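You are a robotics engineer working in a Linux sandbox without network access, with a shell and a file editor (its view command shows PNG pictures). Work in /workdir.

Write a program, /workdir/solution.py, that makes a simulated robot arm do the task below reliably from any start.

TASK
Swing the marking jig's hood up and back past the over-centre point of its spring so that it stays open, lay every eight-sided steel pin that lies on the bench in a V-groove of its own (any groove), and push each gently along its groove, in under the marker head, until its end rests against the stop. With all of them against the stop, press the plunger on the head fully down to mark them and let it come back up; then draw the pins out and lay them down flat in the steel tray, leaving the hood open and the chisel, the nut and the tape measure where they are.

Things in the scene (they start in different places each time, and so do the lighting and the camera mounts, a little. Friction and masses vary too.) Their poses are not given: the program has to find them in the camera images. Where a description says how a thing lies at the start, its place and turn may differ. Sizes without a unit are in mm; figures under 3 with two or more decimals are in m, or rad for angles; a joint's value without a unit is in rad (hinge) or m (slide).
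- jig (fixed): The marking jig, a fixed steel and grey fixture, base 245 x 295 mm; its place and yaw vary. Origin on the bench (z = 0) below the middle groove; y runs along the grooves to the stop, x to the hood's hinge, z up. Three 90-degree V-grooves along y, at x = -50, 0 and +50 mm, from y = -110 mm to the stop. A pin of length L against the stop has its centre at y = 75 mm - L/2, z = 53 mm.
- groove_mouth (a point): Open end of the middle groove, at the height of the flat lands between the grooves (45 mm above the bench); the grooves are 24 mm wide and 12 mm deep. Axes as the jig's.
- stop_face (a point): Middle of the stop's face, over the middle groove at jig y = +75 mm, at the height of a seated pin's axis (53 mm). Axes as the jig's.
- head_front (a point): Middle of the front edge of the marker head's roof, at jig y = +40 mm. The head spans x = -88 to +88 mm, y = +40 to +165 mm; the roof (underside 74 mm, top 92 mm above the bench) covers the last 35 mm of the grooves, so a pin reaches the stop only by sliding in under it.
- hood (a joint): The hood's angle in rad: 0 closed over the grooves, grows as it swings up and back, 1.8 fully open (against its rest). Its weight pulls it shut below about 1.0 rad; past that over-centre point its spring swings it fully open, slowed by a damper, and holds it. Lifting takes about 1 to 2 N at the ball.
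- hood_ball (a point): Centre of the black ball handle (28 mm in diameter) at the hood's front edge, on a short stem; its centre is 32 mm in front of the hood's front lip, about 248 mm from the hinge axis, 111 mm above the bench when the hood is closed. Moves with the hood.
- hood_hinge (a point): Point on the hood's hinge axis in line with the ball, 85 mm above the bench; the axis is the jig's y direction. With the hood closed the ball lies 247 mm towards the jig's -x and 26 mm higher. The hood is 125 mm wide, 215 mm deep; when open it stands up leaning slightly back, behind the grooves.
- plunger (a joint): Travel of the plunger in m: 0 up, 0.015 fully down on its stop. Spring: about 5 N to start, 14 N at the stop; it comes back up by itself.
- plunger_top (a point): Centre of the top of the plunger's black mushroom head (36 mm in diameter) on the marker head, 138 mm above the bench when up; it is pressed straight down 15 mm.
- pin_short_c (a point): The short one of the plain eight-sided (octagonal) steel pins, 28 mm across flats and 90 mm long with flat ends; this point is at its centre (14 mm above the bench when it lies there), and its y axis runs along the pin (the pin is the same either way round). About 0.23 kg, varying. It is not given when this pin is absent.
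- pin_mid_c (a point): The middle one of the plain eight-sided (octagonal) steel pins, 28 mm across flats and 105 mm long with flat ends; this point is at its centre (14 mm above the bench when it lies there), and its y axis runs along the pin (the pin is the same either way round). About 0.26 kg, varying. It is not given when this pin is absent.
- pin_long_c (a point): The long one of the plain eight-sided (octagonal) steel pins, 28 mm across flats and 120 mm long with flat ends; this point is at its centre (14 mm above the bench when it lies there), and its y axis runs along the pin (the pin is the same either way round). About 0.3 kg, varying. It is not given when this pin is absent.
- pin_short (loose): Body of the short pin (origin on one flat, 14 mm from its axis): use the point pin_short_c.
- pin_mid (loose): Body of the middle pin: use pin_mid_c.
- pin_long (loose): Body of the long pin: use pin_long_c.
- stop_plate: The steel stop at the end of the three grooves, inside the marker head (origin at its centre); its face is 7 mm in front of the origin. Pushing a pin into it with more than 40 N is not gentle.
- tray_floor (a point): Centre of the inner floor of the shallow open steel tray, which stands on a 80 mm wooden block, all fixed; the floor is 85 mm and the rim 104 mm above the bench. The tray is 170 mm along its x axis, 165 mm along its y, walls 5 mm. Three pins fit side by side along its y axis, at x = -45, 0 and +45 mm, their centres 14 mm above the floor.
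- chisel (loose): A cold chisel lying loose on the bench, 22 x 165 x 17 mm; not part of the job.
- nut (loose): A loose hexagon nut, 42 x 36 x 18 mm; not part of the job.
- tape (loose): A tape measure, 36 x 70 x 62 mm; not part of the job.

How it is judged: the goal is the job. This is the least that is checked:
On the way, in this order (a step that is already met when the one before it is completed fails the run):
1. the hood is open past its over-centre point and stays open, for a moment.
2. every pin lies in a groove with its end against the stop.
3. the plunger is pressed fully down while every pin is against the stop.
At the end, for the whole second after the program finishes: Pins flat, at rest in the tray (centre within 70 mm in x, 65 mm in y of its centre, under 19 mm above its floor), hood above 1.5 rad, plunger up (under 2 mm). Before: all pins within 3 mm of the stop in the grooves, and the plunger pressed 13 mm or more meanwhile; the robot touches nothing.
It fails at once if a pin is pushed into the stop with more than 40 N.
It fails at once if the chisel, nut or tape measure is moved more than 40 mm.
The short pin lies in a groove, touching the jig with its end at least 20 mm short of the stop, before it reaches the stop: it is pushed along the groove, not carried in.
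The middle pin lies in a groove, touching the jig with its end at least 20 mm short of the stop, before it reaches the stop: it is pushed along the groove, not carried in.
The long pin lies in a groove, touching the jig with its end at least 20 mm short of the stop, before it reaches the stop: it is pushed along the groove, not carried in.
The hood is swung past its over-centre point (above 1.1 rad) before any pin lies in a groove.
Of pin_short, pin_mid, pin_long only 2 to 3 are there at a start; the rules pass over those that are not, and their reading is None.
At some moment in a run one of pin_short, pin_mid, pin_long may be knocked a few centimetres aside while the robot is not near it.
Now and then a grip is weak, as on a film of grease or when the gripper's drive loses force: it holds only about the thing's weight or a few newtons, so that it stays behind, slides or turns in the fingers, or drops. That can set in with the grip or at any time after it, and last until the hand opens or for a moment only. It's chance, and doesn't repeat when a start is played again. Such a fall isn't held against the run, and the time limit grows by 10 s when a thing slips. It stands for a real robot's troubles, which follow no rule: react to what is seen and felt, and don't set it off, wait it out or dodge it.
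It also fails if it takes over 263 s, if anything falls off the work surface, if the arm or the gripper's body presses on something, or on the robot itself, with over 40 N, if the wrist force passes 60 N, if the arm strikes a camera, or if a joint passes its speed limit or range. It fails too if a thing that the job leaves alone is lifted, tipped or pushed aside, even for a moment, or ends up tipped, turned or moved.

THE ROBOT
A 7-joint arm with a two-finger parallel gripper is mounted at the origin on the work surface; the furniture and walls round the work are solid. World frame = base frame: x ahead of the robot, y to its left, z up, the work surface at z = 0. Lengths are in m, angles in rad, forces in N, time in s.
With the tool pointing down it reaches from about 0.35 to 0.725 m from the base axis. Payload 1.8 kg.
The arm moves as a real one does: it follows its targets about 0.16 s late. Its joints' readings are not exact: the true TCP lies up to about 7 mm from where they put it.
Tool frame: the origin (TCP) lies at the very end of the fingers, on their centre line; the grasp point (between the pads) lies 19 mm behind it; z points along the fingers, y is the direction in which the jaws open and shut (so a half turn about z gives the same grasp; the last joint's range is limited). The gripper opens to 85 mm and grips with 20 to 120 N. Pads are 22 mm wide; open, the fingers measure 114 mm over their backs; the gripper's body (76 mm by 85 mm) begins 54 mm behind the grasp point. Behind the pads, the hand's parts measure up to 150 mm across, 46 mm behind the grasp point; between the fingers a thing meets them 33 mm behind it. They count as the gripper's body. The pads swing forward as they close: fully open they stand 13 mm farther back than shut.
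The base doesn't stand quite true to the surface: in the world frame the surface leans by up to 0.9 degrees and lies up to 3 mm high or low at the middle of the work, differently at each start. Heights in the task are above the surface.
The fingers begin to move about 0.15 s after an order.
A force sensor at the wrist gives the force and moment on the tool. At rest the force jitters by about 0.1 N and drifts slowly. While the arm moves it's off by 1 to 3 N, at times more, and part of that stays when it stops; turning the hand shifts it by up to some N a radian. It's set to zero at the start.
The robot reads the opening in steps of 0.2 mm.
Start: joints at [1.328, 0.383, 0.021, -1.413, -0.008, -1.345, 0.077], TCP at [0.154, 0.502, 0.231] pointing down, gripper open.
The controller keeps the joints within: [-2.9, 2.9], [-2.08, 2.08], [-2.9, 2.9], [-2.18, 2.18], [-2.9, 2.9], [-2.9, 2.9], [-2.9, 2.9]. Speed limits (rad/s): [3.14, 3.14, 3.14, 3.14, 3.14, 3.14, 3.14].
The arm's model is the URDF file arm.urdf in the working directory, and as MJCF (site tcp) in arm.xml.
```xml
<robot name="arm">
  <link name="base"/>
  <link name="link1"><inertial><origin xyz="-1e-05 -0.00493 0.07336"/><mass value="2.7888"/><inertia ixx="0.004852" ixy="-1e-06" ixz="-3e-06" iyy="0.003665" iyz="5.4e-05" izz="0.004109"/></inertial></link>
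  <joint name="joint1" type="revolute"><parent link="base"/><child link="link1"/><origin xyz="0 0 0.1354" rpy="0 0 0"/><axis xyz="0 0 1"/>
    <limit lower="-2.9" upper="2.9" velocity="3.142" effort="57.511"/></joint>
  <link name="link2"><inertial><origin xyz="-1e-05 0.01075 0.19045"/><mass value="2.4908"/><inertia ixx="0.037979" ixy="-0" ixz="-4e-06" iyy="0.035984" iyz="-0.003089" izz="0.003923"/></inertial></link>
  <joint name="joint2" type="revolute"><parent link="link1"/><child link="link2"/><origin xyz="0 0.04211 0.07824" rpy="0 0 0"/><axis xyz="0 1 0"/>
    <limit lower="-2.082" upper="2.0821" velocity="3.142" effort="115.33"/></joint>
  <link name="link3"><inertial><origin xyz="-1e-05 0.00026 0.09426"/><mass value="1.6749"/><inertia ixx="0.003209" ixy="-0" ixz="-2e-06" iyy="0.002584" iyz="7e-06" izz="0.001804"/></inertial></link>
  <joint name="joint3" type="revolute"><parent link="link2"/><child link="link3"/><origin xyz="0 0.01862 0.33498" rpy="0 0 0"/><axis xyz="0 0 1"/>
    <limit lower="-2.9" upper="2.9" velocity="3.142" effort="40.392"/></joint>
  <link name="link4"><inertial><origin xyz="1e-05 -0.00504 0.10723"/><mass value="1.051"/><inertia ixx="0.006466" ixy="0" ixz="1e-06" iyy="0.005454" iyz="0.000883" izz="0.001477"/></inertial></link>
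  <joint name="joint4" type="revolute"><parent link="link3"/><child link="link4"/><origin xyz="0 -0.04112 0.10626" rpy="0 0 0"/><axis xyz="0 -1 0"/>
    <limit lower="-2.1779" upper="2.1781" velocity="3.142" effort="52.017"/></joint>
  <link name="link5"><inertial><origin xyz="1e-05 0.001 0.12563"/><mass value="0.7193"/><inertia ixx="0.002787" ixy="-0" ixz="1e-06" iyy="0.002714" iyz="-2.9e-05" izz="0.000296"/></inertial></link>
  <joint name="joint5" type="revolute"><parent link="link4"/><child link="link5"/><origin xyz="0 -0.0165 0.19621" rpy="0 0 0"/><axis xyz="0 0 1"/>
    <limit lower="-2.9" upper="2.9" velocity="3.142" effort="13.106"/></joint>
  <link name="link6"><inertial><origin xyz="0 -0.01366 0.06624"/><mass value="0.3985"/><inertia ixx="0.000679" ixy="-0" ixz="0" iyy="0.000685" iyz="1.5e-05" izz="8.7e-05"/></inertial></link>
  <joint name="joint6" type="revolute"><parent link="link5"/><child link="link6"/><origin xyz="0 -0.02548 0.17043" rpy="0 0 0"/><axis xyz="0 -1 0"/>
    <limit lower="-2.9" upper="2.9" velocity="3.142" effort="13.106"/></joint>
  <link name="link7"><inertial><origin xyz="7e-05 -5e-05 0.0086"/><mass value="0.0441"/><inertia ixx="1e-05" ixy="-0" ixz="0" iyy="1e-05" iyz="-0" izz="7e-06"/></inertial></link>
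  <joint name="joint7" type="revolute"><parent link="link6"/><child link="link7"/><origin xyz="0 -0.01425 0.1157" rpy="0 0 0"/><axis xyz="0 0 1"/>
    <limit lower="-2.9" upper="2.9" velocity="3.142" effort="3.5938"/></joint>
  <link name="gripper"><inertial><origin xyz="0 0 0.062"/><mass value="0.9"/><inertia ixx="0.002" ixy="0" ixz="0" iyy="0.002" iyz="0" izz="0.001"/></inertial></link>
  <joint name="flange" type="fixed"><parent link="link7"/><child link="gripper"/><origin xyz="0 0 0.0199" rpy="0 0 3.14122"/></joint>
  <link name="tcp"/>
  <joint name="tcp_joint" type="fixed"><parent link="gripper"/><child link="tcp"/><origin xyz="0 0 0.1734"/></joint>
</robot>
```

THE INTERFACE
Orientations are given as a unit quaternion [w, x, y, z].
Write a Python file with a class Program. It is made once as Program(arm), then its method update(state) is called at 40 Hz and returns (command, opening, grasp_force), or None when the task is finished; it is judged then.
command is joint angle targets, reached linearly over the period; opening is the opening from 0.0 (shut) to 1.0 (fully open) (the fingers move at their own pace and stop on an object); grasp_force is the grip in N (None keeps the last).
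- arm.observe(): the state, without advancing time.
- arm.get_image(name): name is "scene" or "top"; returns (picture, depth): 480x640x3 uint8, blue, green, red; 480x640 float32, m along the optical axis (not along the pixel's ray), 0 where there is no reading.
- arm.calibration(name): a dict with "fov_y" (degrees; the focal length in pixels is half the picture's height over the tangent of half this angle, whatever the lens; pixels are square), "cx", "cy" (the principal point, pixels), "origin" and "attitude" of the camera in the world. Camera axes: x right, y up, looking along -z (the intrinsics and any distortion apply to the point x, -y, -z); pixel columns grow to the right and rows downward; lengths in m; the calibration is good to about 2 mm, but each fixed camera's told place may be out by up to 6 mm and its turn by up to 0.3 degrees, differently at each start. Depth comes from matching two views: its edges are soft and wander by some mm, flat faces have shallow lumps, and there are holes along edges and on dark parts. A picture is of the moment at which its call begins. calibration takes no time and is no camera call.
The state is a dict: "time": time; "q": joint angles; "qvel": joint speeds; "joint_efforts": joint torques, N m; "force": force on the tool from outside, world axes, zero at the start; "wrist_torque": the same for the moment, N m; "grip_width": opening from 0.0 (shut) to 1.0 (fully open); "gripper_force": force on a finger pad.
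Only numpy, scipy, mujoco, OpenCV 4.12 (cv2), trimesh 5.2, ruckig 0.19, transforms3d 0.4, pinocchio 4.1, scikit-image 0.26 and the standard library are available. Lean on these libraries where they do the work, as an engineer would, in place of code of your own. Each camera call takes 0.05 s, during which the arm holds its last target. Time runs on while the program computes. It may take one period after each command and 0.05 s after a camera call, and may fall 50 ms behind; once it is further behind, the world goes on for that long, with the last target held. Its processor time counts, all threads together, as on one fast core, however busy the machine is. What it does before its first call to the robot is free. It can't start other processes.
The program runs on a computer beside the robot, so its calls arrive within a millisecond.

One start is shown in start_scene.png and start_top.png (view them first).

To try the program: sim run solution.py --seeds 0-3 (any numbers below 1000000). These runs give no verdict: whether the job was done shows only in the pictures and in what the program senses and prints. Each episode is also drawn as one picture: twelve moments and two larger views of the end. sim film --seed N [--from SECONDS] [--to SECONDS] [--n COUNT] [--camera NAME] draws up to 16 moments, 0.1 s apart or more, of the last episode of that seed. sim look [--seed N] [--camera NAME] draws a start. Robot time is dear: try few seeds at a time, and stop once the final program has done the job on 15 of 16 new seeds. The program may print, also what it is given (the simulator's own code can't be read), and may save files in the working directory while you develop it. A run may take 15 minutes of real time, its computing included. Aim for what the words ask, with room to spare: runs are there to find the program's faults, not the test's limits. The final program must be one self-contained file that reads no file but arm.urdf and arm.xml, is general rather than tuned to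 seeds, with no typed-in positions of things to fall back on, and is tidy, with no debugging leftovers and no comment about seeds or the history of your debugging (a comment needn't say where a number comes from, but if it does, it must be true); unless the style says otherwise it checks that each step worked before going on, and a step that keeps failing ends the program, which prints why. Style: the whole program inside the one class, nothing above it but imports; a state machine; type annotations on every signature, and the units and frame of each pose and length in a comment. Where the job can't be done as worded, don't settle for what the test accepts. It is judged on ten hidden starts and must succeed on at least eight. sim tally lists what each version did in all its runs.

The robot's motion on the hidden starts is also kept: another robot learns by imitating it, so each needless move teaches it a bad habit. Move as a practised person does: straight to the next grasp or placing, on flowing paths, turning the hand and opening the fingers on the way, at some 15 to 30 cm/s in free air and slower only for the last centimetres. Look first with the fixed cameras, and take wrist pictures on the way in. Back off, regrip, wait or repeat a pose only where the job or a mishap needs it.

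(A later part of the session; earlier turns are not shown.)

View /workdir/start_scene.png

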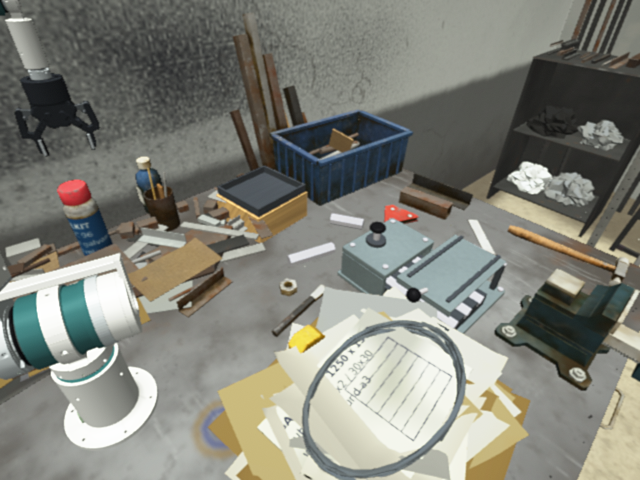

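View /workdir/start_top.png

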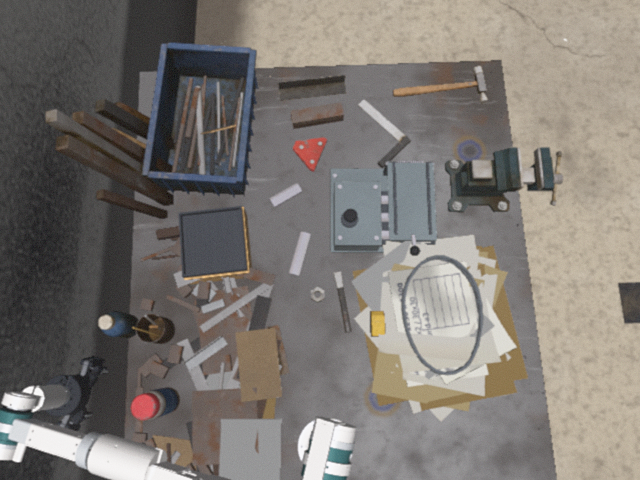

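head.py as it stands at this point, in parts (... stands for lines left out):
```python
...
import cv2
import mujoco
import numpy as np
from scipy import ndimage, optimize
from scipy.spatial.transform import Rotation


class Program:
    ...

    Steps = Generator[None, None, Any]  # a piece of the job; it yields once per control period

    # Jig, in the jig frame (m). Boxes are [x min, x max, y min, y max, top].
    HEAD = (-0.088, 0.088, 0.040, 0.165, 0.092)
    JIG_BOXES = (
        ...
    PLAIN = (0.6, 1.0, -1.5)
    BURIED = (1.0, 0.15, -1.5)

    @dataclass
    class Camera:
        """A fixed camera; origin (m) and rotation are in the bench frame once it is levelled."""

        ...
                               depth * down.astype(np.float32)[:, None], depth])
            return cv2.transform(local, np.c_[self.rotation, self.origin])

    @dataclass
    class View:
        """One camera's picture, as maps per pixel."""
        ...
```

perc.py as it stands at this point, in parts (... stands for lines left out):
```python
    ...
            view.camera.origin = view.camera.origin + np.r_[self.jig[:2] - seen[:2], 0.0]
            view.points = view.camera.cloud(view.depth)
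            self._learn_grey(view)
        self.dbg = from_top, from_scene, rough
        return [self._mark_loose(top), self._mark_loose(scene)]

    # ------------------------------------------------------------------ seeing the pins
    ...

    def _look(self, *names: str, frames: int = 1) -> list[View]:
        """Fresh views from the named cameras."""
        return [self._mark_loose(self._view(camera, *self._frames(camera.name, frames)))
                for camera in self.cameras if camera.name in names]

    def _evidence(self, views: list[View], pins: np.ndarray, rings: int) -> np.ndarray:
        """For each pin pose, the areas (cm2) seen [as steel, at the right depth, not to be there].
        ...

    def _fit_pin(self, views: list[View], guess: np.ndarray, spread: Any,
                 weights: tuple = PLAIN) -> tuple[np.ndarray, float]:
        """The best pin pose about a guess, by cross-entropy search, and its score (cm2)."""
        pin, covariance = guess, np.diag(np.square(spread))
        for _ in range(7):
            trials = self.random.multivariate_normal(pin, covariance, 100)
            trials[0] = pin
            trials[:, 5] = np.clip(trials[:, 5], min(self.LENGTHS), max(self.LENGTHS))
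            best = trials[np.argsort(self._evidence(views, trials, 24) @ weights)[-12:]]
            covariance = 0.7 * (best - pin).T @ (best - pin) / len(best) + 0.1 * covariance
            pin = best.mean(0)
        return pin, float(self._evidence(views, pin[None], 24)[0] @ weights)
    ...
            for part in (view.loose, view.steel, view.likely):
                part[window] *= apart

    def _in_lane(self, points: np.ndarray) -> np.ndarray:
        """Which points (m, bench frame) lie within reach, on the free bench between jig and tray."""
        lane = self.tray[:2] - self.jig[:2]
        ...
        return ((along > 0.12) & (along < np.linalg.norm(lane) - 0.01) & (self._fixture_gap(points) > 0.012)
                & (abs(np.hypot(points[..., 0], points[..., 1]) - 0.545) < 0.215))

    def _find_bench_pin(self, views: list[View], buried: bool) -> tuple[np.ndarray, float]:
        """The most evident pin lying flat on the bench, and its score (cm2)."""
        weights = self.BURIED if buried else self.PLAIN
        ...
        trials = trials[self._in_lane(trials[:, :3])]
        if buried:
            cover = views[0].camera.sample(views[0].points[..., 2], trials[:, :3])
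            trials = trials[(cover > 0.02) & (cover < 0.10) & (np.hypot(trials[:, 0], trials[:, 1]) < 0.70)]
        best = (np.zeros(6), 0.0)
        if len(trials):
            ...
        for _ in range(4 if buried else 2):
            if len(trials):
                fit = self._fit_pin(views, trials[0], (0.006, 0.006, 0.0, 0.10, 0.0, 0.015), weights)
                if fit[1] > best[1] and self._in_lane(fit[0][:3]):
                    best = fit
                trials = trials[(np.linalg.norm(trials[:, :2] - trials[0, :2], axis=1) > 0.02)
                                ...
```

```bash
cd /workdir; python - <<'E'
head=open('head.py').read(); geom=open('geom.py').read(); perc=open('perc.py').read()
head=head.replace("from scipy import ndimage, optimize\n","from scipy import ndimage, optimize\nfrom scipy.spatial import KDTree\n")
head=head.replace("    # Jig, in the jig","""    PERIOD = 0.025  # s
    MIDDLE = np.array([0.5, 0.0, 0.0])  # m, world: middle of the arm's working range

    # Jig, in the jig""")
head=head.replace("    SEAT_Z =","    CLEAR_Y = 0.024  # a pin whose front end is here can pass the edge of the roof\n    SEAT_Z =")
head=head.replace("    @dataclass\n    class Camera",'''    # Hand (m).
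    FULL_OPENING = 0.085
    PAD_HALF = 0.011  # half a pad's width
    FINGER = 0.0145  # a finger's thickness
    BITE = 0.006  # how far the TCP reaches past the axis of a held pin
    BODY_RADIUS = 0.0375
    FLANGE = 0.1734  # from the TCP back to the flat top of the gripper's body

    # Motion.
    CARRY_Z = 0.170  # m: a carried pin clears the plunger
    HOVER = 0.040  # m: length of the straight last stretch before a grasp or a placing
    FAST, NEAR, CREEP = 0.26, 0.06, 0.018  # m/s
    TURN = 1.4  # rad/s
    FIRM, LIGHT = 60.0, 20.0  # N of grip
    BUMP = 20.0  # N of sudden force that stops any move
    TRIES = 8  # mishaps that one step may have

    class Mishap(Exception):
        """A step did not work."""

    @dataclass(eq=False)
    class Pin:
        """What is known of one pin."""

        pose: np.ndarray
        status: str = "loose"  # or "held", "laid" in a groove, "seated" at the stop, "stowed", "lost"
        glimpsed: bool = False  # only slivers of it were seen, so it may not be there at all
        misses: int = 0  # grasps of it that failed

    @dataclass
    class Camera''')
init='''    # ------------------------------------------------------------------ state machine

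    def __init__(self, arm: Any) -> None:
        cv2.setNumThreads(1)
        self.arm = arm
        self.model = mujoco.MjModel.from_xml_path("arm.xml")
        self.data = mujoco.MjData(self.model)
        self.random = np.random.default_rng(0)

        # The scene; the survey fills it in.
        self.cameras: tuple[Program.Camera, ...] = ()  # top, scene
        self.backgrounds: dict[str, np.ndarray] = {}  # m: each camera's first depth, without the pins
        self.bench_rotation, self.bench_origin = np.eye(3), np.zeros(3)  # the bench frame in the world
        self.jig, self.tray = np.zeros(3), np.zeros(3)  # places
        self.clutter = KDTree(np.zeros((1, 3)))  # m, bench frame: things to keep the hand off
        self.pins: list[Program.Pin] = []
        self.hood_open = False
        self.marked = False

        # The hand.
        self.joints = np.zeros(7)  # rad: the last targets
        self.goal = np.zeros(6)  # hand pose that the smoothed targets follow
        self.trail: deque[np.ndarray] = deque(maxlen=15)  # the last goals, less the arm's error
        self.window = np.hanning(17)[1:-1] / np.hanning(17).sum()
        self.error = np.zeros(3)  # m, bench frame: true TCP less the TCP by the joint readings
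        self.sightings: list[tuple[np.ndarray, np.ndarray]] = []  # m, bench frame: (TCP, error)
        self.opening, self.grip = self.FULL_OPENING, self.LIGHT  # m, N
        self.tcp, self.attitude = np.zeros(3), np.eye(3)  # m, bench frame: as sensed
        self.width = self.FULL_OPENING  # m: as sensed
        self.forces: deque[np.ndarray] = deque(maxlen=20)  # N, bench frame
        self.pin: Program.Pin | None = None  # the pin being handled
        self.overhang = 0.0  # m: from the grip to a held pin's centre, along the hand's x

        self.states: dict[str, Callable[[], Program.Steps]] = {
            "survey": self._survey, "open hood": self._open_hood, "fetch": self._fetch,
            "draw": self._draw, "lay": self._lay, "push": self._push, "press": self._press,
            "stow": self._stow, "check": self._check, "recover": self._recover}
        self.mishaps = dict.fromkeys(self.states, 0)
        self.state = "survey"
        self.steps = self._survey()

    def update(self, state: dict) -> tuple[np.ndarray, float, float] | None:
        """Runs the current state for one period. A state's generator returns the next state."""
        self._sense(state)
        while True:
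            try:
                next(self.steps)
                break
            except StopIteration as end:
                self.state = end.value
            except self.Mishap as mishap:
                print(f"{state['time']:.1f} s, {self.state}: {mishap}")
                self.mishaps[self.state] += 1
                if self.mishaps[self.state] >= (3 if self.state == "recover" else self.TRIES):
                    print(f"Giving up: '{self.state}' keeps failing ({mishap}).")
                    return None
                self.state = "recover" if self.pins else "survey"
            if self.state == "done":
                print(f"Done: {len(self.pins)} pins are marked and lie in the tray.")
                return None
            self.steps = self.states[self.state]()
        if self.trail:
            self.trail.append(self.goal - np.r_[self.error, 0.0, 0.0, 0.0])
            self.joints = self._inverse(self.window @ np.array(self.trail))
        return self.joints.copy(), self.opening / self.FULL_OPENING, self.grip

    def _having(self, *statuses: str) -> list[Pin]:
        """The pins that have one of these statuses."""
        return [pin for pin in self.pins if pin.status in statuses]

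    def _next_state(self) -> str:
        """What the job needs next; also chooses the pin to handle."""
        if not self.hood_open:
            return "open hood"
        if self._having("held"):
            return "stow" if self.marked else "lay"
        if self._having("laid") and not self.marked:
            self.pin = self._having("laid")[0]
            return "push"
        if self._having("loose"):
            self.pin = min(self._having("loose"), key=lambda pin: (
                pin.glimpsed, pin.misses, np.linalg.norm(pin.pose[:2] - self.jig[:2]) - 5 * pin.pose[2]))
            return "fetch"
        if not self.marked:
            return "press"
        if self._having("laid", "seated"):
            self.pin = min(self._having("laid", "seated"), key=lambda pin: self._in_jig(pin.pose)[0])
            return "draw"
        return "check"

    # ------------------------------------------------------------------ states

    def _survey(self) -> Steps:
        """Finds everything with the fixed cameras, before the arm moves."""
        self.joints = self.arm.observe()["q"].copy()
        views = self._survey_fixtures()
        if views is None:
            raise self.Mishap("the jig or the tray is not to be seen")
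        self._find_bench_pins(views, True)
        if not self.pins:
            raise self.Mishap("no pin is to be seen")
        self._map_clutter(views)
        self._sense(self.arm.observe())
        self._sight_hand(views[1])
        self.goal = np.r_[self.tcp, np.arctan2(self.attitude[1, 0], self.attitude[0, 0]), 0.0, 0.0]
        self._halt()
        yield
        return self._next_state()

    def _open_hood(self) -> Steps:
        """Takes the ball, leads it over the over-centre point and lets the spring do the rest."""
        hinge, ball = np.array(self.HINGE), np.array(self.BALL)
        yaw = self._nearest_yaw(self.jig[2], self.jig)
        hinge_axis = np.array([-np.sin(self.jig[2]), np.cos(self.jig[2])])

        def on_ball(angle: float) -> np.ndarray:
            # The hand leans outwards as the ball rises, to stay within the arm's reach.
            centre = hinge + Rotation.from_euler("y", angle).apply(ball - hinge)
            pose = np.r_[self._out_of(self.jig, centre), yaw, -0.3 * angle * hinge_axis]
            return self._backed(pose, -0.015)

        self.opening, self.grip = 0.060, self.LIGHT
        yield from self._travel(self._backed(on_ball(0.0), self.HOVER), max(self.goal[2], self.CARRY_Z))
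        self._sight_hand(*self._look("scene"))
        yield from self._reach(on_ball(0.0))
        if not 0.023 < (yield from self._close(self.LIGHT)) < 0.033:
            raise self.Mishap("missed the hood's ball")
        for angle in np.linspace(0.0, 1.3, 27)[1:]:
            yield from self._glide(on_ball(angle), 0.10 if angle < 0.12 else 0.17, 30.0)
            if self.width < 0.020:
                raise self.Mishap("the hood's ball slipped out")
        yield from self._wait(0.3, 30.0)
        self.opening = 0.055
        yield from self._wait(0.2, 30.0)
        self.hood_open = True
        self._find_bench_pins(self._look("top", "scene"), False)
        away = self._out_of(self.jig, self._into(self.jig, self.goal[:3]) + [-0.045, 0.0, 0.010])
        yield from self._glide(np.r_[away, self.goal[3:]], 0.18)
        return self._next_state()

    def _fetch(self) -> Steps:
        """Picks up a loose pin."""
        pin = self.pin
        grasp, self.opening = self._plan_grasp(pin)
        yield from self._travel(self._backed(grasp, self.HOVER + 0.015), self.CARRY_Z)
        views = self._look("scene")
        self._sight_hand(*views)
        if self._hood_angle(*views) < 1.15:
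            raise self.Mishap("the hood did not stay open")
        if self._is_gone(views, pin.pose):
            raise self.Mishap("the pin has moved")
        pin.misses += 1
        yield from self._reach(grasp)
        yield from self._take(pin)
        yield from self._glide(self._backed(self.goal, 0.020), 0.10)
        return self._next_state()

    def _lay(self) -> Steps:
        """Lays the held pin in a free groove, short of the head."""
        pin, groove = self.pin, self._free_groove()

        def seat() -> np.ndarray:
            centre = self._out_of(self.jig, [groove, self.CLEAR_Y - pin.pose[5] / 2, self.SEAT_Z])
            return np.r_[centre, self.jig[2] + np.pi / 2]

        yield from self._set_down(seat, 0.037)
        pin.status = "laid"
        return self._next_state()

    def _push(self) -> Steps:
        """Pushes a laid pin along its groove to the stop, with the shut fingertips on its rear end."""
        pin = self.pin
        x, y, _ = self._in_jig(pin.pose)
        yaw = self._nearest_yaw(self.jig[2] + np.pi / 2, pin.pose)

        def at(along: float, height: float = self.SEAT_Z) -> np.ndarray:
            return np.r_[self._out_of(self.jig, [x, along, height]), yaw, 0.0, 0.0]

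        behind = y - pin.pose[5] / 2 - self.PAD_HALF - 0.011
        self.grip = self.LIGHT
        if self._pin_gap(pin.pose, self.tcp) < 0.0:  # the open fingers still straddle the pin
            yield from self._glide(at(y - self.overhang * np.cos(yaw - self.jig[2] - np.pi / 2) - 0.012), self.NEAR)
            yield from self._glide(at(behind), 0.12)
            yield from self._wait(0.25)
        else:
            self.opening = 0.0
            yield from self._travel(at(behind, self.SEAT_Z + self.HOVER), self.CARRY_Z)
            yield from self._reach(at(behind))
        self.opening = 0.0
        yield from self._wait(0.15)
        self._find_bench_pins(self._look("top", "scene"), False)
        if (yield from self._close(self.LIGHT)) > 0.005:
            raise self.Mishap("the fingers shut on the pin, not behind it")
        home = self.STOP_Y - pin.pose[5] - self.PAD_HALF
        last = self.STOP_Y - min(self.LENGTHS) - self.PAD_HALF + 0.012
        touched = yield from self._feel([(at(max(home - 0.008, behind)), 0.045), (at(last), self.CREEP)], 9.0)
        reached = self._into(self.jig, self.tcp)[1]
        length = self.STOP_Y - reached - self.PAD_HALF
        pin.pose[5] = min(self.LENGTHS, key=lambda nominal: abs(nominal - length))
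        yield from self._glide(at(reached - 0.008, self.SEAT_Z + 0.004), self.NEAR, 35.0)
        if not touched or abs(length - pin.pose[5]) > 0.006:
            pin.status = "lost"
            raise self.Mishap("the pin did not arrive at the stop")
        pin.pose[:3] = self._out_of(self.jig, [x, self.STOP_Y - pin.pose[5] / 2, self.SEAT_Z])
        pin.status = "seated"
        yield from self._glide(at(reached - 0.012, self.SEAT_Z + 0.030), 0.15)
        return self._next_state()

    def _press(self) -> Steps:
        """Presses the plunger down on to its stop and lets it rise."""
        top = np.r_[self._out_of(self.jig, self.PLUNGER), self.goal[3], 0.0, 0.0]
        self.opening = 0.0
        yield from self._travel(self._backed(top, 0.015), self.CARRY_Z)
        views = self._look("scene")
        self._sight_hand(*views)
        if any(self._is_gone(views, pin.pose) for pin in self.pins):
            raise self.Mishap("a pin has left the stop")
        pressed = yield from self._feel([(self._backed(top, -0.010), 0.035), (self._backed(top, -0.032), 0.022)], 24.0)
        yield from self._wait(0.15, 40.0)
        travel = top[2] - self.tcp[2]
        yield from self._glide(self._backed(top, 0.012), 0.08, 40.0)
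        if not pressed or not 0.0125 < travel < 0.021:
            raise self.Mishap("the plunger did not go fully down")
        self.marked = True
        return self._next_state()

    def _draw(self) -> Steps:
        """Takes a pin in a groove and draws it out from under the head."""
        pin = self.pin
        x, y, _ = self._in_jig(pin.pose)
        beside = [self._in_jig(other.pose)[0] - x for other in self._having("laid", "seated")]
        sides = [np.sign(apart) for apart in beside if 0.025 < abs(apart) < 0.075]
        yaw = self._nearest_yaw(self.jig[2] + np.pi / 2, pin.pose)
        hold = np.array([x - 0.0015 * sum(sides), min(y, self.HEAD[2] - 0.022), self.SEAT_Z - self.BITE])
        grasp = np.r_[self._out_of(self.jig, hold), yaw, 0.0, 0.0]
        self.opening = (0.050, 0.039, 0.036)[len(sides)]
        yield from self._travel(self._backed(grasp, self.HOVER), self.CARRY_Z)
        views = self._look("scene")
        self._sight_hand(*views)
        if self._is_gone(views, pin.pose):
            raise self.Mishap("the pin has moved")
        yield from self._reach(grasp)
        yield from self._take(pin)
        pull = max(y + pin.pose[5] / 2 - self.CLEAR_Y, 0.0)
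        for back, up, speed in ((0.15 * pull, 0.002, self.NEAR), (pull, 0.003, 0.10), (pull + 0.004, 0.030, 0.12)):
            point = self._out_of(self.jig, [x, hold[1] - back, hold[2] + up])
            yield from self._glide(np.r_[point, grasp[3:]], speed)
        return self._next_state()

    def _stow(self) -> Steps:
        """Lays the held pin down in the tray."""
        slot = self._free_slot(self.pin)
        yield from self._set_down(lambda: slot, 0.034)
        self.pin.status = "stowed"
        yield from self._glide(self._backed(self.goal, 0.012), self.NEAR)
        yield from self._glide(self._backed(self.goal, 0.022), 0.14)
        return self._next_state()

    def _check(self) -> Steps:
        """Lifts the hand clear and makes sure that all is left as it should be."""
        yield from self._glide(np.r_[self.goal[:2], max(self.goal[2], self.CARRY_Z + 0.02), self.goal[3:]], 0.16)
        yield from self._wait(0.4)
        views = self._look("top", "scene")
        if self._hood_angle(views[1]) < 1.5:
            raise self.Mishap("the hood is not open")
        for pin in self.pins:
            pin.pose, score = self._fit_pin(views, pin.pose, (0.003, 0.003, 0.002, 0.03, 0.02, 0.0))
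            if score < 8.0 or not self._lies_in_tray(pin.pose):
                pin.status = "lost"
        if self._having("lost"):
            raise self.Mishap("a pin does not lie flat in the tray")
        return "done"

    def _recover(self) -> Steps:
        """Frees the hand after a mishap and finds out where things are now."""
        if self._having("held"):
            if np.linalg.norm(self.tcp[:2] - self.pin.pose[:2]) > 0.10:
                yield from self._glide(np.r_[self.goal[:2], self.goal[2] + 0.04, self.goal[3:]], 0.10, 40.0)
                return self._next_state()
            self.pin.status, self.grip = "lost", self.LIGHT  # it caught on the way up: put it back
            yield from self._feel([(np.r_[self.goal[:2], self.pin.pose[2] - self.BITE, self.goal[3:]], 0.04)], 12.0)
        if self.width > 0.005:
            self.opening = min(max(self.opening, self.width + 0.008), self.FULL_OPENING)
            yield from self._wait(0.3, 45.0)
        lift = max(self.goal[2], self.CARRY_Z)
        yield from self._glide(np.r_[self.goal[:2], min(self.goal[2] + 0.02, lift), self.goal[3:]], self.NEAR, 45.0)
        yield from self._glide(np.r_[self.goal[:2], lift, self.goal[3], 0.0, 0.0], 0.16, 35.0)
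        yield from self._wait(0.6)
        for side in (None, -1.0, 1.0):
            if side is not None:  # the arm may be hiding the pin
                aside = self._out_of(self.jig, [-0.17, -0.10, 0.24]) if side < 0 else self._out_of(
                    np.r_[0.0, 0.0, np.arctan2(self.tray[1], self.tray[0]) + 0.35], [0.45, 0.0, 0.26])
                yield from self._travel(np.r_[aside, self._nearest_yaw(self.goal[3], aside), 0.0, 0.0], aside[2])
                yield from self._wait(0.5)
            views = self._look("top", "scene", frames=2)
            self.hood_open = self.hood_open and self._hood_angle(views[1]) > 1.0
            self._find_lost_pins(views, side is not None)
            if not self._having("lost"):
                return self._next_state()
        raise self.Mishap("a pin is nowhere to be seen")

    # ------------------------------------------------------------------ handling

    def _close(self, grip: float) -> Steps:
        """Shuts the fingers with a force (N); returns the width (m) at which they stop."""
        self.opening, self.grip = 0.0, grip
        widths = []
        while len(widths) < 60 and self.width > 0.002:
            widths.append(self.width)
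            if len(widths) > 11 and abs(widths[-1] - widths[-4]) < 0.0005:
                break
            yield
        return self.width

    def _reach(self, target: np.ndarray) -> Steps:
        """The last stretch down to a hand pose, where the fingers should meet nothing."""
        if (yield from self._feel([(self._backed(target, 0.006), self.NEAR), (target, 0.035)], 8.0, 0.25)):
            if np.linalg.norm(self.tcp - target[:3]) > 0.005:
                raise self.Mishap("the fingers came down on something")

    def _take(self, pin: Pin) -> Steps:
        """Grips the pin between the fingers."""
        if not 0.025 < (yield from self._close(self.FIRM)) < 0.0315:
            pin.status = "lost"
            raise self.Mishap("the fingers did not close on the pin")
        self.overhang = float((pin.pose[:3] - self.tcp) @ self.attitude[:, 0])
        pin.status, pin.glimpsed, pin.misses = "held", False, 0

    def _set_down(self, seat: Callable[[], np.ndarray], opening: float) -> Steps:
        """Carries the held pin to seat() = [x, y, z, yaw] of its centre, lowers it and opens to `opening` (m)."""
        pin, yaw = self.pin, self._nearest_yaw(seat()[3], seat())

        def hand() -> np.ndarray:
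            point = seat()[:3] - [self.overhang * np.cos(yaw), self.overhang * np.sin(yaw), self.BITE]
            return np.r_[point, yaw, 0.0, 0.0]

        yield from self._travel(self._backed(hand(), self.HOVER), self.CARRY_Z)
        views = self._look("scene")
        self._sight_hand(*views)
        planned = hand()
        tipped = self._see_held_pin(views) > 0.15
        target = hand()
        if np.linalg.norm(target - planned) > 0.006:
            yield from self._glide(self._backed(target, self.HOVER), self.NEAR)
        if tipped:  # a light grip lets the surface level it again
            self.grip = self.LIGHT
        path = [(self._backed(target, 0.004), self.NEAR), (self._backed(target, -0.010), self.CREEP)]
        touched = yield from self._feel(path, 18.0, soft=(target[2] + 0.004, 5.0))
        level = touched and abs(self.tcp[2] - target[2]) < 0.005
        pin.pose[:5], pin.status = np.r_[seat(), 0.0], "lost"
        self.opening, self.grip = opening, self.LIGHT
        for _ in range(30):
            yield
            if self.width > 0.031:
                break
        if not level:
            raise self.Mishap("the pin did not come to rest where it should")

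    def _in_jig(self, pose: np.ndarray) -> np.ndarray:
        """A pin's centre (m) in the jig frame."""
        return self._into(self.jig, pose[:3])

    def _free_groove(self) -> float:
        """Jig x (m) of an empty groove; the outer ones first, which leaves the fingers most room."""
        taken = [self._in_jig(pin.pose)[0] for pin in self._having("laid", "seated")]
        return next(x for x in sorted(self.GROOVES, key=lambda x: -abs(x))
                    if all(abs(x - other) > 0.02 for other in taken))

    def _free_slot(self, pin: Pin) -> np.ndarray:
        """[x, y, z, yaw] (m, rad, bench frame) in the tray at which the pin and the fingers fit."""
        others = [other.pose for other in self._having("stowed")]
        usual = (0.046, -0.046, 0.0) if len(self.pins) > 2 else (0.030, -0.030)
        yaw = self.tray[2] + np.pi / 2
        choices = [(yaw, x) for x in usual]
        choices += product([yaw, yaw + np.pi / 2] + [other[3] for other in others], np.linspace(-0.046, 0.046, 13))
        along = np.linspace(-0.5, 0.5, 9) * pin.pose[5]
        outline = np.array([(x, y, 0.0) for x in along for y in (-self.RADIUS, self.RADIUS)])
        fingers = np.array([(x - self.overhang * way, y * (self.RADIUS + self.FINGER), 0.0) for x, y, way
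                            in product((-self.PAD_HALF, self.PAD_HALF), (-1, 1), (-1, 1))])
        height, slots = self.TRAY_FLOOR + self.RADIUS, []
        for yaw, across in choices:
            place = np.r_[self.tray[:2] + across * np.array([np.sin(yaw), -np.cos(yaw)]), yaw]
            points = self._out_of(place, np.vstack([outline, fingers]) + [0.0, 0.0, height])
            room = min(gap.min() for gap in [self._fixture_gap(points)] + [self._pin_gap(o, points) for o in others])
            slots.append((min(room, 0.001), np.r_[place[:2], height, yaw]))
        return max(slots, key=lambda slot: slot[0])[1]

    def _lies_in_tray(self, pose: np.ndarray) -> bool:
        """Whether a pin lies flat on the tray's floor."""
        x, y, z = self._into(self.tray, pose[:3])
        return abs(x) < 0.069 and abs(y) < 0.064 and abs(z - self.TRAY_FLOOR - self.RADIUS) < 0.005 and abs(pose[4]) < 0.10

    def _hand_outline(self, opening: float) -> np.ndarray:
        """Points (m, tool frame) on the hand, and where the fingers sweep as they close from `opening` (m)."""
        half = opening / 2
        fingers = product((-self.PAD_HALF, 0.0, self.PAD_HALF), np.linspace(self.RADIUS, half + self.FINGER, 4),
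                          (0.0, 0.012, 0.026))
        tiers = ((0.015, half + 0.030, 0.044), (0.020, min(half + 0.036, 0.075), 0.065),  # [x, y, height]
                 (0.020, 0.058 + 0.2 * opening, 0.082), (0.020, 0.058 + 0.2 * opening, 0.105),
                 (0.038, 0.043, 0.073), (0.038, 0.043, 0.120))
        upper = [(x * a, y * b, height) for x, y, height in tiers for a in (-1, 0, 1) for b in (0.5, 1.0)]
        points = np.array([*fingers, *upper])
        return np.vstack([points * [1, 1, -1], points * [1, -1, -1]])

    def _plan_grasp(self, pin: Pin) -> tuple[np.ndarray, float]:
        """The hand pose and opening (m) for a loose pin: upright and central unless something is in the way."""
        yaw = self._nearest_yaw(pin.pose[3], pin.pose)
        axis = self._axis(pin.pose)
        level = np.array([np.cos(pin.pose[3]), np.sin(pin.pose[3])])
        tipping = np.clip(pin.pose[4], -0.6, 0.6) * np.array([level[1], -level[0]])
        others = [other.pose for other in self._having("loose", "laid", "seated", "stowed") if other is not pin]
        openings = (0.085, 0.070, 0.055) if pin.glimpsed or pin.misses else (0.060, 0.048, 0.038)
        outlines = {opening: self._hand_outline(opening) for opening in openings}
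        best = (np.inf, self.goal, self.FULL_OPENING)
        for roll, shift in product((0.0, -0.25, 0.25, -0.78, 0.78), (0.0, -0.012, 0.012, -0.024, 0.024)):
            pose = np.r_[pin.pose[:3] + shift * axis, yaw, tipping + roll * level]
            pose = self._backed(pose, 0.004 * abs(roll) ** 0.25 - self.BITE)
            for opening in openings + (0.038,) * (openings[-1] > 0.04):
                cost = 350 * abs(shift) + 14 * abs(roll) + 150 * (openings[0] - opening)
                if cost >= best[0]:
                    continue
                outline = outlines.setdefault(opening, self._hand_outline(opening))
                points = pose[:3] + outline @ self._rotation(pose).T
                solid = min(self._fixture_gap(points).min(), points[:, 2].min() + 0.006)
                loose = min([self.clutter.query(points, distance_upper_bound=0.02)[0].min()]
                            + [self._pin_gap(other, points).min() for other in others])
                cost += 3000 * max(0.006 - solid, 0.0) + 1200 * max(0.008 - loose, 0.0)
                best = min(best, (cost, pose, opening), key=lambda choice: choice[0])
        return best[1], best[2]

    # ------------------------------------------------------------------ motion

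    @staticmethod
    def _rotation(pose: np.ndarray) -> np.ndarray:
        """The tool's axes at a hand pose, as columns in the bench frame."""
        turn = Rotation.from_rotvec([pose[4], pose[5], 0.0]) * Rotation.from_euler("z", pose[3])
        return turn.as_matrix() * [1.0, -1.0, -1.0]

    def _backed(self, pose: np.ndarray, distance: float) -> np.ndarray:
        """A hand pose moved back along the fingers by a distance (m)."""
        return np.r_[pose[:3] - distance * self._rotation(pose)[:, 2], pose[3:]]

    def _nearest_yaw(self, yaw: float, where: np.ndarray) -> float:
        """Of a yaw's half turns, the nearest that the last joint allows at a point (m, bench frame)."""
        options = self._wrap(yaw) + np.pi * np.arange(-1, 2)
        options = options[abs(options - np.arctan2(where[1], where[0])) < 2.55]
        return float(options[np.argmin(abs(options - self.goal[3]))])

    def _forward(self, joints: np.ndarray) -> tuple[np.ndarray, np.ndarray]:
        """The TCP (m) and the tool's axes by the arm's model, bench frame."""
        self.data.qpos[:] = joints
        mujoco.mj_kinematics(self.model, self.data)
        mujoco.mj_comPos(self.model, self.data)
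        site = self.data.site("tcp")
        return (self.bench_rotation.T @ (site.xpos - self.bench_origin),
                self.bench_rotation.T @ site.xmat.reshape(3, 3))

    def _inverse(self, pose: np.ndarray) -> np.ndarray:
        """Joint targets for a hand pose. Joint 3 is left alone; out of reach, the hand leans."""
        lower, upper = self.model.jnt_range.T * 0.98
        upper[3] = -0.35  # rad: the elbow stays bent
        joints, wanted, jacobian = self.joints.copy(), self._rotation(pose), np.zeros((6, 7))
        scale = np.array([1.0, 1.0, 1.0, 0.1, 0.1, 0.1])
        for _ in range(3):
            point, attitude = self._forward(joints)
            miss = np.array([pose[:3] - point, Rotation.from_matrix(wanted @ attitude.T).as_rotvec()])
            miss = (miss @ self.bench_rotation.T).ravel() * scale
            mujoco.mj_jacSite(self.model, self.data, jacobian[:3], jacobian[3:], self.model.site("tcp").id)
            free = np.arange(7) != 2
            for _ in range(2):
                used = jacobian * scale[:, None] * free
                step = np.linalg.solve(used.T @ used + 2e-5 * np.eye(7), used.T @ miss)
                free &= ~((joints <= lower) & (step < 0) | (joints >= upper) & (step > 0))
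            joints = np.clip(joints + step, lower, upper)
        return self.joints + np.clip(joints - self.joints, -2.2 * self.PERIOD, 2.2 * self.PERIOD)

    def _sense(self, state: dict) -> None:
        """Takes in the robot's readings."""
        point, self.attitude = self._forward(state["q"])
        self.tcp = point + self.error
        self.width = state["grip_width"] * self.FULL_OPENING
        self.forces.append(self.bench_rotation.T @ state["force"])

    def _halt(self) -> None:
        """Stops the targets at the goal, at once."""
        self.trail.extend([self.goal - np.r_[self.error, 0.0, 0.0, 0.0]] * self.trail.maxlen)

    def _tick(self, bump: float) -> Steps:
        """Lets one period pass, watching for a dropped pin and for a sudden force over `bump` (N)."""
        yield
        if self._having("held") and self.width < 0.022:
            self.pin.status = "lost"
            self.pin.pose[:3] = self.tcp
            raise self.Mishap("the pin slipped out")
        force = self.forces[-1]
        if np.linalg.norm(force - np.median(self.forces, 0)) > bump or np.linalg.norm(force) > bump + 12.0:
            self.goal = np.r_[self.tcp, (self.window @ np.array(self.trail))[3:]]
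            self._halt()
            raise self.Mishap("the hand struck something")

    def _wait(self, seconds: float, bump: float = BUMP) -> Steps:
        """Leaves the goal where it is while the arm catches up."""
        for _ in range(round(seconds / self.PERIOD)):
            yield from self._tick(bump)

    def _duration(self, start: np.ndarray, end: np.ndarray, speed: float) -> float:
        """Seconds from one hand pose to another at a speed (m/s)."""
        return max(np.linalg.norm(end[:3] - start[:3]) / speed, np.linalg.norm(end[3:] - start[3:]) / self.TURN, 1e-6)

    def _follow(self, path: list[tuple[np.ndarray, float]], bump: float = BUMP) -> Steps:
        """Leads the goal through (hand pose, speed in m/s) waypoints, without stopping at the last."""
        poses = np.array([self.goal] + [pose for pose, _ in path])
        times = np.cumsum([0.0] + [self._duration(start, *leg) for start, leg in zip(poses, path)])
        for time in np.linspace(0.0, times[-1], max(round(times[-1] / self.PERIOD), 1) + 1)[1:]:
            self.goal = np.array([np.interp(time, times, column) for column in poses.T])
            yield from self._tick(bump)

    def _glide(self, target: np.ndarray, speed: float, bump: float = BUMP) -> Steps:
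        """Leads the goal straight to a hand pose at a speed (m/s)."""
        yield from self._follow([(target, speed)], bump)

    def _travel(self, target: np.ndarray, height: float) -> Steps:
        """Up to a height (m), across and down to a hand pose, in one rounded sweep."""
        if self.sightings:
            self.error = min(self.sightings[::-1], key=lambda seen: round(np.linalg.norm(seen[0] - target[:3]), 1))[1]
        corners = [self.goal, *(np.r_[pose[:2], max(pose[2], height), pose[3:]] for pose in (self.goal, target)), target]
        across = np.linalg.norm(corners[2][:3] - corners[1][:3])
        path = []
        for index, speed in ((1, self.FAST), (2, 0.20)):
            corner, end, middle = corners[index], corners[3 * index - 3], corners[3 - index]
            upright = np.linalg.norm(end[:3] - corner[:3])
            legs = [corner + (end - corner) * min(0.06 / max(upright, 1e-6), 1.0),
                    corner + (middle - corner) * min(0.07 / max(across, 1e-6), 0.5)]
            first, last = legs if index == 1 else legs[::-1]
            path.append((first, self.FAST))
            path += [((1 - t) ** 2 * first + 2 * t * (1 - t) * corner + t**2 * last, speed)
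                     for t in np.linspace(0.0, 1.0, 9)[1:]]
        yield from self._follow(path + [(target, 0.16)])

    def _feel(self, path: list[tuple[np.ndarray, float]], force: float, linger: float = 0.5,
              soft: tuple[float, float] = (-np.inf, 0.0)) -> Steps:
        """Follows a straight path until something resists with `force` (N); returns whether it did.

        Below the height soft[0] (m), soft[1] (N) is enough. At the end it waits `linger` (s).
        """
        direction = path[-1][0][:3] - path[0][0][:3] if len(path) > 1 else path[0][0][:3] - self.goal[:3]
        direction /= max(np.linalg.norm(direction), 1e-9)
        unloaded = np.median(self.forces, 0)
        for moves in (self._follow(path, force + 14.0), self._wait(linger, force + 14.0)):
            for _ in moves:
                yield
                resistance = (unloaded - (self.forces[-1] + self.forces[-2]) / 2) @ direction
                if resistance > (soft[1] if self.tcp[2] < soft[0] else force):
                    self.goal = self.window @ np.array(self.trail) + np.r_[self.error, 0.0, 0.0, 0.0]
                    self.goal[:3] += direction * ((self.tcp - self.goal[:3]) @ direction)
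                    self._halt()
                    return True
        return False

'''
perc=perc.replace('''        self.dbg = from_top, from_scene, rough
''','')
perc=perc.replace('''        return [self._mark_loose(self._view(camera, *self._frames(camera.name, frames)))
                for camera in self.cameras if camera.name in names]
''','''        pictures = []
        for camera in self.cameras:
            if camera.name in names:
                self._sense(self.arm.observe())
                pictures.append((camera, *self._frames(camera.name, frames)))
        return [self._mark_loose(self._view(*picture)) for picture in pictures]
''')
perc=perc.replace('''        """The best pin pose about a guess, by cross-entropy search, and its score (cm2)."""
        pin, covariance = guess, np.diag(np.square(spread))
''','''        """The best pin pose about a guess, by cross-entropy search, and its score (cm2).

        The spread is [along, across, up (m), yaw, pitch (rad), length (m)].
        """
        root = np.diag(spread)
        root[:3, :3] = Rotation.from_euler("z", guess[3]).as_matrix() @ root[:3, :3]
        pin, covariance = guess, root @ root.T
''')
perc=perc.replace('''            trials = trials[(cover > 0.02) & (cover < 0.10) & (np.hypot(trials[:, 0], trials[:, 1]) < 0.70)]''','''            trials = trials[(cover > 0.02) & (cover < 0.10) & self._in_lane(trials[:, :3], 0.035)]''')
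perc=perc.replace("self._in_lane(fit[0][:3]):","self._in_lane(fit[0][:3], 0.03 * buried):")
a=perc.index("    def _in_lane"); b=perc.index("    def _find_bench_pin")
perc=perc[:a]+'''    def _in_lane(self, points: np.ndarray, margin: float = 0.0) -> np.ndarray:
        """Which points (bench frame) lie within reach on the bench between jig and tray, by a margin (m)."""
        lane = self.tray[:2] - self.jig[:2]
        local = self._into(np.r_[self.jig[:2], np.arctan2(lane[1], lane[0])], points)
        return ((local[..., 0] > 0.13 + 2 * margin) & (local[..., 0] < np.linalg.norm(lane) - margin)
                & (abs(local[..., 1]) < 0.26 - margin) & (self._fixture_gap(points) > 0.012)
                & (abs(np.hypot(points[..., 0], points[..., 1]) - 0.55) < 0.22 - margin))

'''+perc[b:]
perc+='''    def _is_gone(self, views: list[View], pose: np.ndarray) -> bool:
        """Whether the cameras see through a good part of where a pin should be."""
        _, matched, absent = self._evidence(views, pose[None], 24)[0]
        return absent > 3.0 + 0.2 * matched

    def _find_bench_pins(self, views: list[View], thorough: bool) -> None:
        """Follows up the pins on the bench and looks for more; if thorough, also under the scrap."""
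        moved = [pin for pin in self._having("loose") if self._is_gone(views, pin.pose)]
        for pin in self.pins:
            if pin not in moved:
                self._discount(views, pin.pose)
        for buried, least in ((False, 22.0), (True, 2.0)):
            while moved or len(self.pins) < len(self.LENGTHS) and (thorough or not buried):
                pose, score = self._find_bench_pin(views, buried)
                if score < least:
                    break
                self._discount(views, pose)
                if moved:
                    self.pins.remove(moved.pop())
                self.pins.append(self.Pin(pose, glimpsed=buried))

    def _find_fallen_pin(self, views: list[View], length: float) -> tuple[np.ndarray, float]:
        """The most evident pin of a length (m) lying on anything, and its score (cm2)."""
        seeds = []
        for view in views:
            new = (view.likely > 0.7) & (view.depth < self.backgrounds[view.camera.name] - 0.010)
            points = view.points[cv2.erode(new.astype(np.uint8), np.ones((2, 2))) > 0]
            seeds.append(points[points[:, 2] < 0.16] - self.RADIUS * view.camera.rotation[:, 2] * -1.0)
        seeds, count = np.vstack(seeds), 6000
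        if not len(seeds):
            return np.zeros(6), 0.0
        trials = np.full((count, 6), length)
        trials[:, 3] = self.random.uniform(0.0, np.pi, count)
        trials[:, 4] = self.random.normal(0.0, 0.5, count) * (self.random.random(count) < 0.6)
        trials[:, :3] = (self.random.choice(seeds, count) + self.random.normal(0.0, 0.003, (count, 3))
                         + self._axis(trials) * self.random.uniform(-0.4, 0.4, (count, 1)) * length)
        trials = trials[np.argsort(self._evidence(views, trials, 9) @ self.PLAIN)[-4:]]
        fits = [self._fit_pin(views, trial, (0.012, 0.005, 0.005, 0.15, 0.15, 0.0)) for trial in trials]
        return self._fit_pin(views, max(fits, key=lambda fit: fit[1])[0], (0.004, 0.002, 0.002, 0.04, 0.04, 0.006))

    def _find_lost_pins(self, views: list[View], thorough: bool) -> None:
        """Finds the pins that are not where they were and says how each lies now."""
        for pin in self.pins:
            if pin.status == "loose" and pin.misses or pin.status != "lost" and self._is_gone(views, pin.pose):
                pin.status = "lost"
        for pin in self._having("loose", "laid", "seated", "stowed"):
            self._discount(views, pin.pose)
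        for pin in self._having("lost"):
            pose, score = self._find_fallen_pin(views, pin.pose[5])
            if score < 16.0:
                pose, score = self._find_bench_pin(views, False)
            found = score >= 16.0
            if not found and (thorough or pin.glimpsed):
                pose, score = self._find_bench_pin(views, True)
                found = score >= 2.0 and pin.misses < 3
                if not found and pin.glimpsed and thorough and len(self.pins) > 2:
                    self.pins.remove(pin)
            if found:
                self._discount(views, pose)
                pin.pose, pin.status = pose, "loose"
                self._classify(pin)

    def _classify(self, pin: Pin) -> None:
        """Notes that a pin just found lies in a groove, or is already where it belongs in the tray."""
        x, y, z = self._in_jig(pin.pose)
        groove = min(self.GROOVES, key=lambda middle: abs(middle - x))
        askew = max(abs(self._wrap(pin.pose[3] - self.jig[2] - np.pi / 2)), abs(pin.pose[4]))
        if abs(x - groove) < 0.006 and abs(z - self.SEAT_Z) < 0.005 and askew < 0.10 and -0.11 < y < 0.06:
            pin.pose[:5] = np.r_[self._out_of(self.jig, [groove, y, self.SEAT_Z]), self.jig[2] + np.pi / 2, 0.0]
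            pin.status = "laid"
        elif self.marked and self._lies_in_tray(pin.pose):
            pin.status = "stowed"

    def _see_held_pin(self, views: list[View]) -> float:
        """Measures how the held pin sits in the fingers; returns how far it has tipped (rad)."""
        along = self.attitude[:, 0]
        grip = self.tcp - self.BITE * self.attitude[:, 2]
        guess = np.r_[grip + self.overhang * along, np.arctan2(along[1], along[0]), np.arcsin(along[2]), self.pin.pose[5]]
        pose, score = self._fit_pin(views, guess, (0.008, 0.001, 0.002, 0.01, 0.04, 0.008))
        if self._is_gone(views, guess):
            pose, score = max((pose, score), *(
                self._fit_pin(views, guess + [0.0, 0.0, -0.008, 0.0, pitch, 0.0], (0.015, 0.001, 0.010, 0.01, 0.3, 0.005))
                for pitch in (-1.0, -0.3, 0.3, 1.0)), key=lambda fit: fit[1])
        if score < 6.0:
            return 0.0
        self.overhang, self.pin.pose[5] = float((pose[:3] - grip) @ self._axis(pose)), pose[5]
        return abs(pose[4] - guess[4])

    # ------------------------------------------------------------------ seeing the rest

    def _sight_hand(self, view: View) -> None:
        """Measures the arm's error from the round side and the flat top of the gripper's body."""
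        flange = self.tcp - self.FLANGE * self.attitude[:, 2]
        column, row, _ = view.camera.project(flange)
        window = np.s_[max(int(row) - 45, 0):max(int(row) + 45, 1), max(int(column) - 45, 0):max(int(column) + 45, 1)]
        depth, square = view.depth[window], np.ones((3, 3))
        if not depth.size:
            return
        smooth = (cv2.dilate(depth, square) - cv2.erode(depth, square) < 0.015) & (depth > 0)
        points = (view.points[window][smooth] - flange) @ self.attitude  # tool frame
        side = points[(abs(points[:, 2] - 0.030) < 0.016) & (np.hypot(*points[:, :2].T) < 0.056), :2]
        if len(side) < 150:
            return
        fit = optimize.least_squares(lambda centre: np.hypot(*(side - centre).T) - self.BODY_RADIUS,
                                     np.zeros(2), loss="soft_l1", f_scale=0.001)
        top = points[(abs(np.hypot(*(points[:, :2] - fit.x).T) - 0.030) < 0.004) & (abs(points[:, 2]) < 0.013), 2]
        shift = self.attitude @ np.r_[fit.x, np.median(top) if len(top) > 15 else 0.0]
        if np.median(abs(fit.fun)) < 0.003 and np.linalg.norm(self.error + shift) < 0.022:
            self.error, self.tcp = self.error + shift, self.tcp + shift
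            self.sightings.append((self.tcp, self.error))

    def _hood_angle(self, view: View) -> float:
        """The hood's angle (rad), from the points seen on its plate."""
        points = view.points[::2, ::2][view.tint[::2, ::2] > 0.0]
        x, y, z = (self._into(self.jig, points) - self.HINGE).T
        plate = (abs(y) < 0.05) & (abs(np.hypot(x, z) - 0.15) < 0.045) & (z > 0.0)
        return float(np.median(np.arctan2(z[plate], -x[plate]))) if plate.sum() > 30 else 0.0

    def _map_clutter(self, views: list[View]) -> None:
        """Keeps the first depth pictures, and the points of the things that the hand must not disturb.

        Those are the low things on the bench, the yellow tape measure and whatever is tall. The heap
        of scrap between those heights is left out, since pins lie in among it.
        """
        others = []
        for view in views:
            gaps = [self._pin_gap(pin.pose, view.points) for pin in self.pins]
            others.append((np.minimum.reduce(gaps) > 0.008) & (self._fixture_gap(view.points) > 0.008))
            self.backgrounds[view.camera.name] = np.where(others[-1] & (view.depth > 0), view.depth, np.inf)
        top, height = views[0], views[0].points[..., 2]
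        by_higher = cv2.dilate((height > 0.028).astype(np.uint8), np.ones((7, 7))) > 0
        solid = (height > 0.009) & (~by_higher | (top.tint < -0.9) | (abs(height - 0.17) < 0.06))
        self.clutter = KDTree(top.points[solid & others[0] & (top.depth > 0)])

'''
open('solution.py','w').write(head+init+perc+geom.rstrip()+'\n')
E
cat > dev.py <<'E'
import numpy as np, pickle, time, os
_ns={'__name__':__name__}; exec(open('/workdir/solution.py').read(),globals())
Base=Program
np.set_printoptions(precision=1,suppress=True,linewidth=200)
class Program(Base):
    def __init__(s,arm):
        super().__init__(arm); s.log=[]; s.last=None; s.t=0
    def _sight_hand(s,v):
        e=s.error.copy(); n=len(s.sightings); super()._sight_hand(v); print('   sight',s.error*1e3,'d',(s.error-e)*1e3,'' if len(s.sightings)>n else 'FAILED', 'hood %.2f'%s._hood_angle(v))
    def _see_held_pin(s,v):
        o,L=s.overhang,s.pin.pose[5]; r=super()._see_held_pin(v); print('   held over %.1f->%.1f L %.0f->%.0f tip %.2f'%(o*1e3,s.overhang*1e3,L*1e3,s.pin.pose[5]*1e3,r)); return r
    def _is_gone(s,v,p):
        r=super()._is_gone(v,p); e=s._evidence(v,p[None],24)[0]
        if r or e[2]>2+.1*e[1]: print('   gone?',r,p*1e3,e)
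        return r
    def _plan_grasp(s,pin):
        g,o=super()._plan_grasp(pin); print('   grasp',pin.pose*1e3,(g[:3]-pin.pose[:3])*1e3,g[3:]*57.3,o); return g,o
    def _feel(s,path,*a,**k):
        r=yield from super()._feel(path,*a,**k)
        if r: print('   felt jig',s._into(s.jig,s.tcp)*1e3,'F',s.forces[-1])
        return r
    def _close(s,g):
        r=yield from super()._close(g)
        if r>.003: print('   width %.1f'%(r*1e3),'F',s.forces[-1])
        return r
    def _find_fallen_pin(s,v,L):
        p,sc=super()._find_fallen_pin(v,L); print('   fallen',p*1e3,'jig',s._in_jig(p)*1e3,'%.1f'%sc); return p,sc
    def update(s,st):
        s.t=st['time']; r=super().update(st)
        if s.state!=s.last: print('%.1f'%st['time'],s.state,[(p.status,round(p.pose[5]*1e3)) for p in s.pins]); s.last=s.state
        s.log.append((st['time'],s.state,s.tcp.copy(),s.goal.copy(),st['force'],s.width,st['gripper_force'],st['q'],s.opening))
        if r is None:
            for p in s.pins: print('   end',s._into(s.tray,p.pose[:3])*1e3,s._wrap(p.pose[3]-s.tray[2]-np.pi/2)*57.3//.1/10,p.pose[4]*57.3//.1/10)
            n='/workdir/data/log_%d.pkl'%(s.jig[0]*1e5); print(n); pickle.dump((s.log,s.jig,s.tray),open(n,'wb'))
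        return r
E
time sim run dev.py --seeds 0
```

```text
seed 0: ran (62.22 s, 0.47 s of it while the program computed)
  peaks (forces smoothed over 0.04 s; joint_speed as a share of its limit): {'wrist_N': 29.0, 'joint_speed': 0.43}
  printed:
       sight [-0.6  0.7 -2.7] d [-0.6  0.7 -2.7]  hood 0.08
    0.0 survey [('loose', 104), ('loose', 113)]
    0.7 open hood [('loose', 104), ('loose', 113)]
       sight [ 1.5  1.9 -4.5] d [ 2.1  1.2 -1.8]  hood 0.08
       width 26.3 F [ 3.6 -3.9  0.6]
       grasp [ 679.1   60.4   14.  1893.4    0.   103.9] [ 0.  0. -6.] [-71.5   0.    0. ] 0.06
    8.6 fetch [('loose', 104), ('loose', 113)]
       sight [ 1.6  1.3 -6.6] d [ 0.1 -0.6 -2.1]  hood 1.83
       width 26.1 F [ 0.9 -6.9  5.9]
    12.5 lay [('held', 104), ('loose', 113)]
       sight [ 1.4  1.3 -5.2] d [-0.2 -0.6 -0.8]  hood 1.83
       held over -0.4->-2.3 L 104->105 tip 0.03
       felt jig [-49.4 -30.1  48.9] F [-0.7 -7.4  4.8]
    15.9 push [('laid', 105), ('loose', 113)]
       felt jig [-51.9 -42.5  55.3] F [ -0.6 -17.7  -0.2]
       grasp [ 429.6  157.7   14.  2864.     0.   113.4] [ 0.  0. -6.] [-15.9   0.    0. ] 0.06
    20.4 fetch [('seated', 105), ('loose', 113)]
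       sight [ 0.9  0.9 -3.2] d [-0.7 -0.4  3.4]  hood 1.82
       width 26.1 F [ 2.8 -4.3  6.4]
    24.7 lay [('seated', 105), ('held', 113)]
       sight [ 1.3  0.9 -6.3] d [-0.1 -0.4 -1. ]  hood 1.82
       held over -0.3->-2.9 L 113->117 tip 0.02
       felt jig [ 50.4 -37.3  48.1] F [-1.  -7.6  3.2]
    28.7 push [('seated', 105), ('laid', 117)]
       felt jig [ 47.6 -57.8  55.8] F [ -0.  -17.2  -0. ]
    33.1 press [('seated', 105), ('seated', 120)]
       sight [ 1.6  0.6 -6.3] d [ 0.2 -0.8 -1.1]  hood 1.82
       felt jig [-19.5 124.7 122.2] F [-8.6 -4.8 27. ]
    36.5 draw [('seated', 105), ('seated', 120)]
       sight [ 0.9  2.4 -5.7] d [-0.7  1.8  0.6]  hood 1.82
       width 26.1 F [-1.2 -7.8  3.5]
    39.6 stow [('held', 105), ('seated', 120)]
       sight [ 0.2  1.2 -5.5] d [-0.7  0.3 -2.3]  hood 1.83
       held over -4.7->-4.5 L 105->99 tip 0.01
       felt jig [-90.3 514.9  92.9] F [-0.6 -7.5  4.9]
    44.0 draw [('stowed', 99), ('seated', 120)]
       sight [ 2.4  1.6 -5.9] d [ 1.6 -0.8 -0.2]  hood 1.83
       width 26.1 F [ 3.2 -7.9  4.1]
    48.7 stow [('stowed', 99), ('held', 120)]
       sight [ 0.7  0.2 -5.6] d [ 0.5 -1.  -0. ]  hood 1.83
       held over 0.2->0.4 L 120->116 tip 0.01
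       felt jig [-148.1  506.6  119.8] F [-3.  -8.  18.4]
    52.3 s, stow: the pin did not come to rest where it should
    52.3 recover [('stowed', 99), ('lost', 116)]
       gone? True [ 569.2  328.9   99.  1636.7    0.    99. ] [32.2  8.7  8.8]
       fallen [ 450.1 -295.8   46.4 1760.1  -31.8  119.9] jig [-117.1 -116.1   46.4] 52.3
       fallen [ 498.4  338.8   98.  1640.4   17.9  109.1] jig [-163.1  518.7   98. ] 55.8
       grasp [ 450.1 -295.8   46.4 1760.1  -31.8  119.9] [ 0.  -0.2 -6. ] [-79.2  -1.8  -0.3] 0.038
    53.7 fetch [('loose', 120), ('stowed', 109)]
       sight [ 2.1  1.5 -5. ] d [0.8 0.1 0.3]  hood 1.82
    58.5 s, fetch: the fingers did not close on the pin
    58.5 recover [('lost', 120), ('stowed', 109)]
       fallen [ 560.   335.3   98.7 1600.     2.6  119.2] jig [-101.7  524.4   98.7] 86.8
    60.1 check [('stowed', 119), ('stowed', 109)]
    Done: 2 pins are marked and lie in the tray.
    60.8 done [('stowed', 119), ('stowed', 109)]
       end [21.  8. 99.] -2.0 1.1
       end [-39.4  13.3  97.8] -1.1 1.0
    /workdir/data/log_58298.pkl
seed 0 drawn, picture: /workdir/pics/film_83_0.png
1 run

real	3m58.514s
user	0m0.057s
sys	0m0.034s
```

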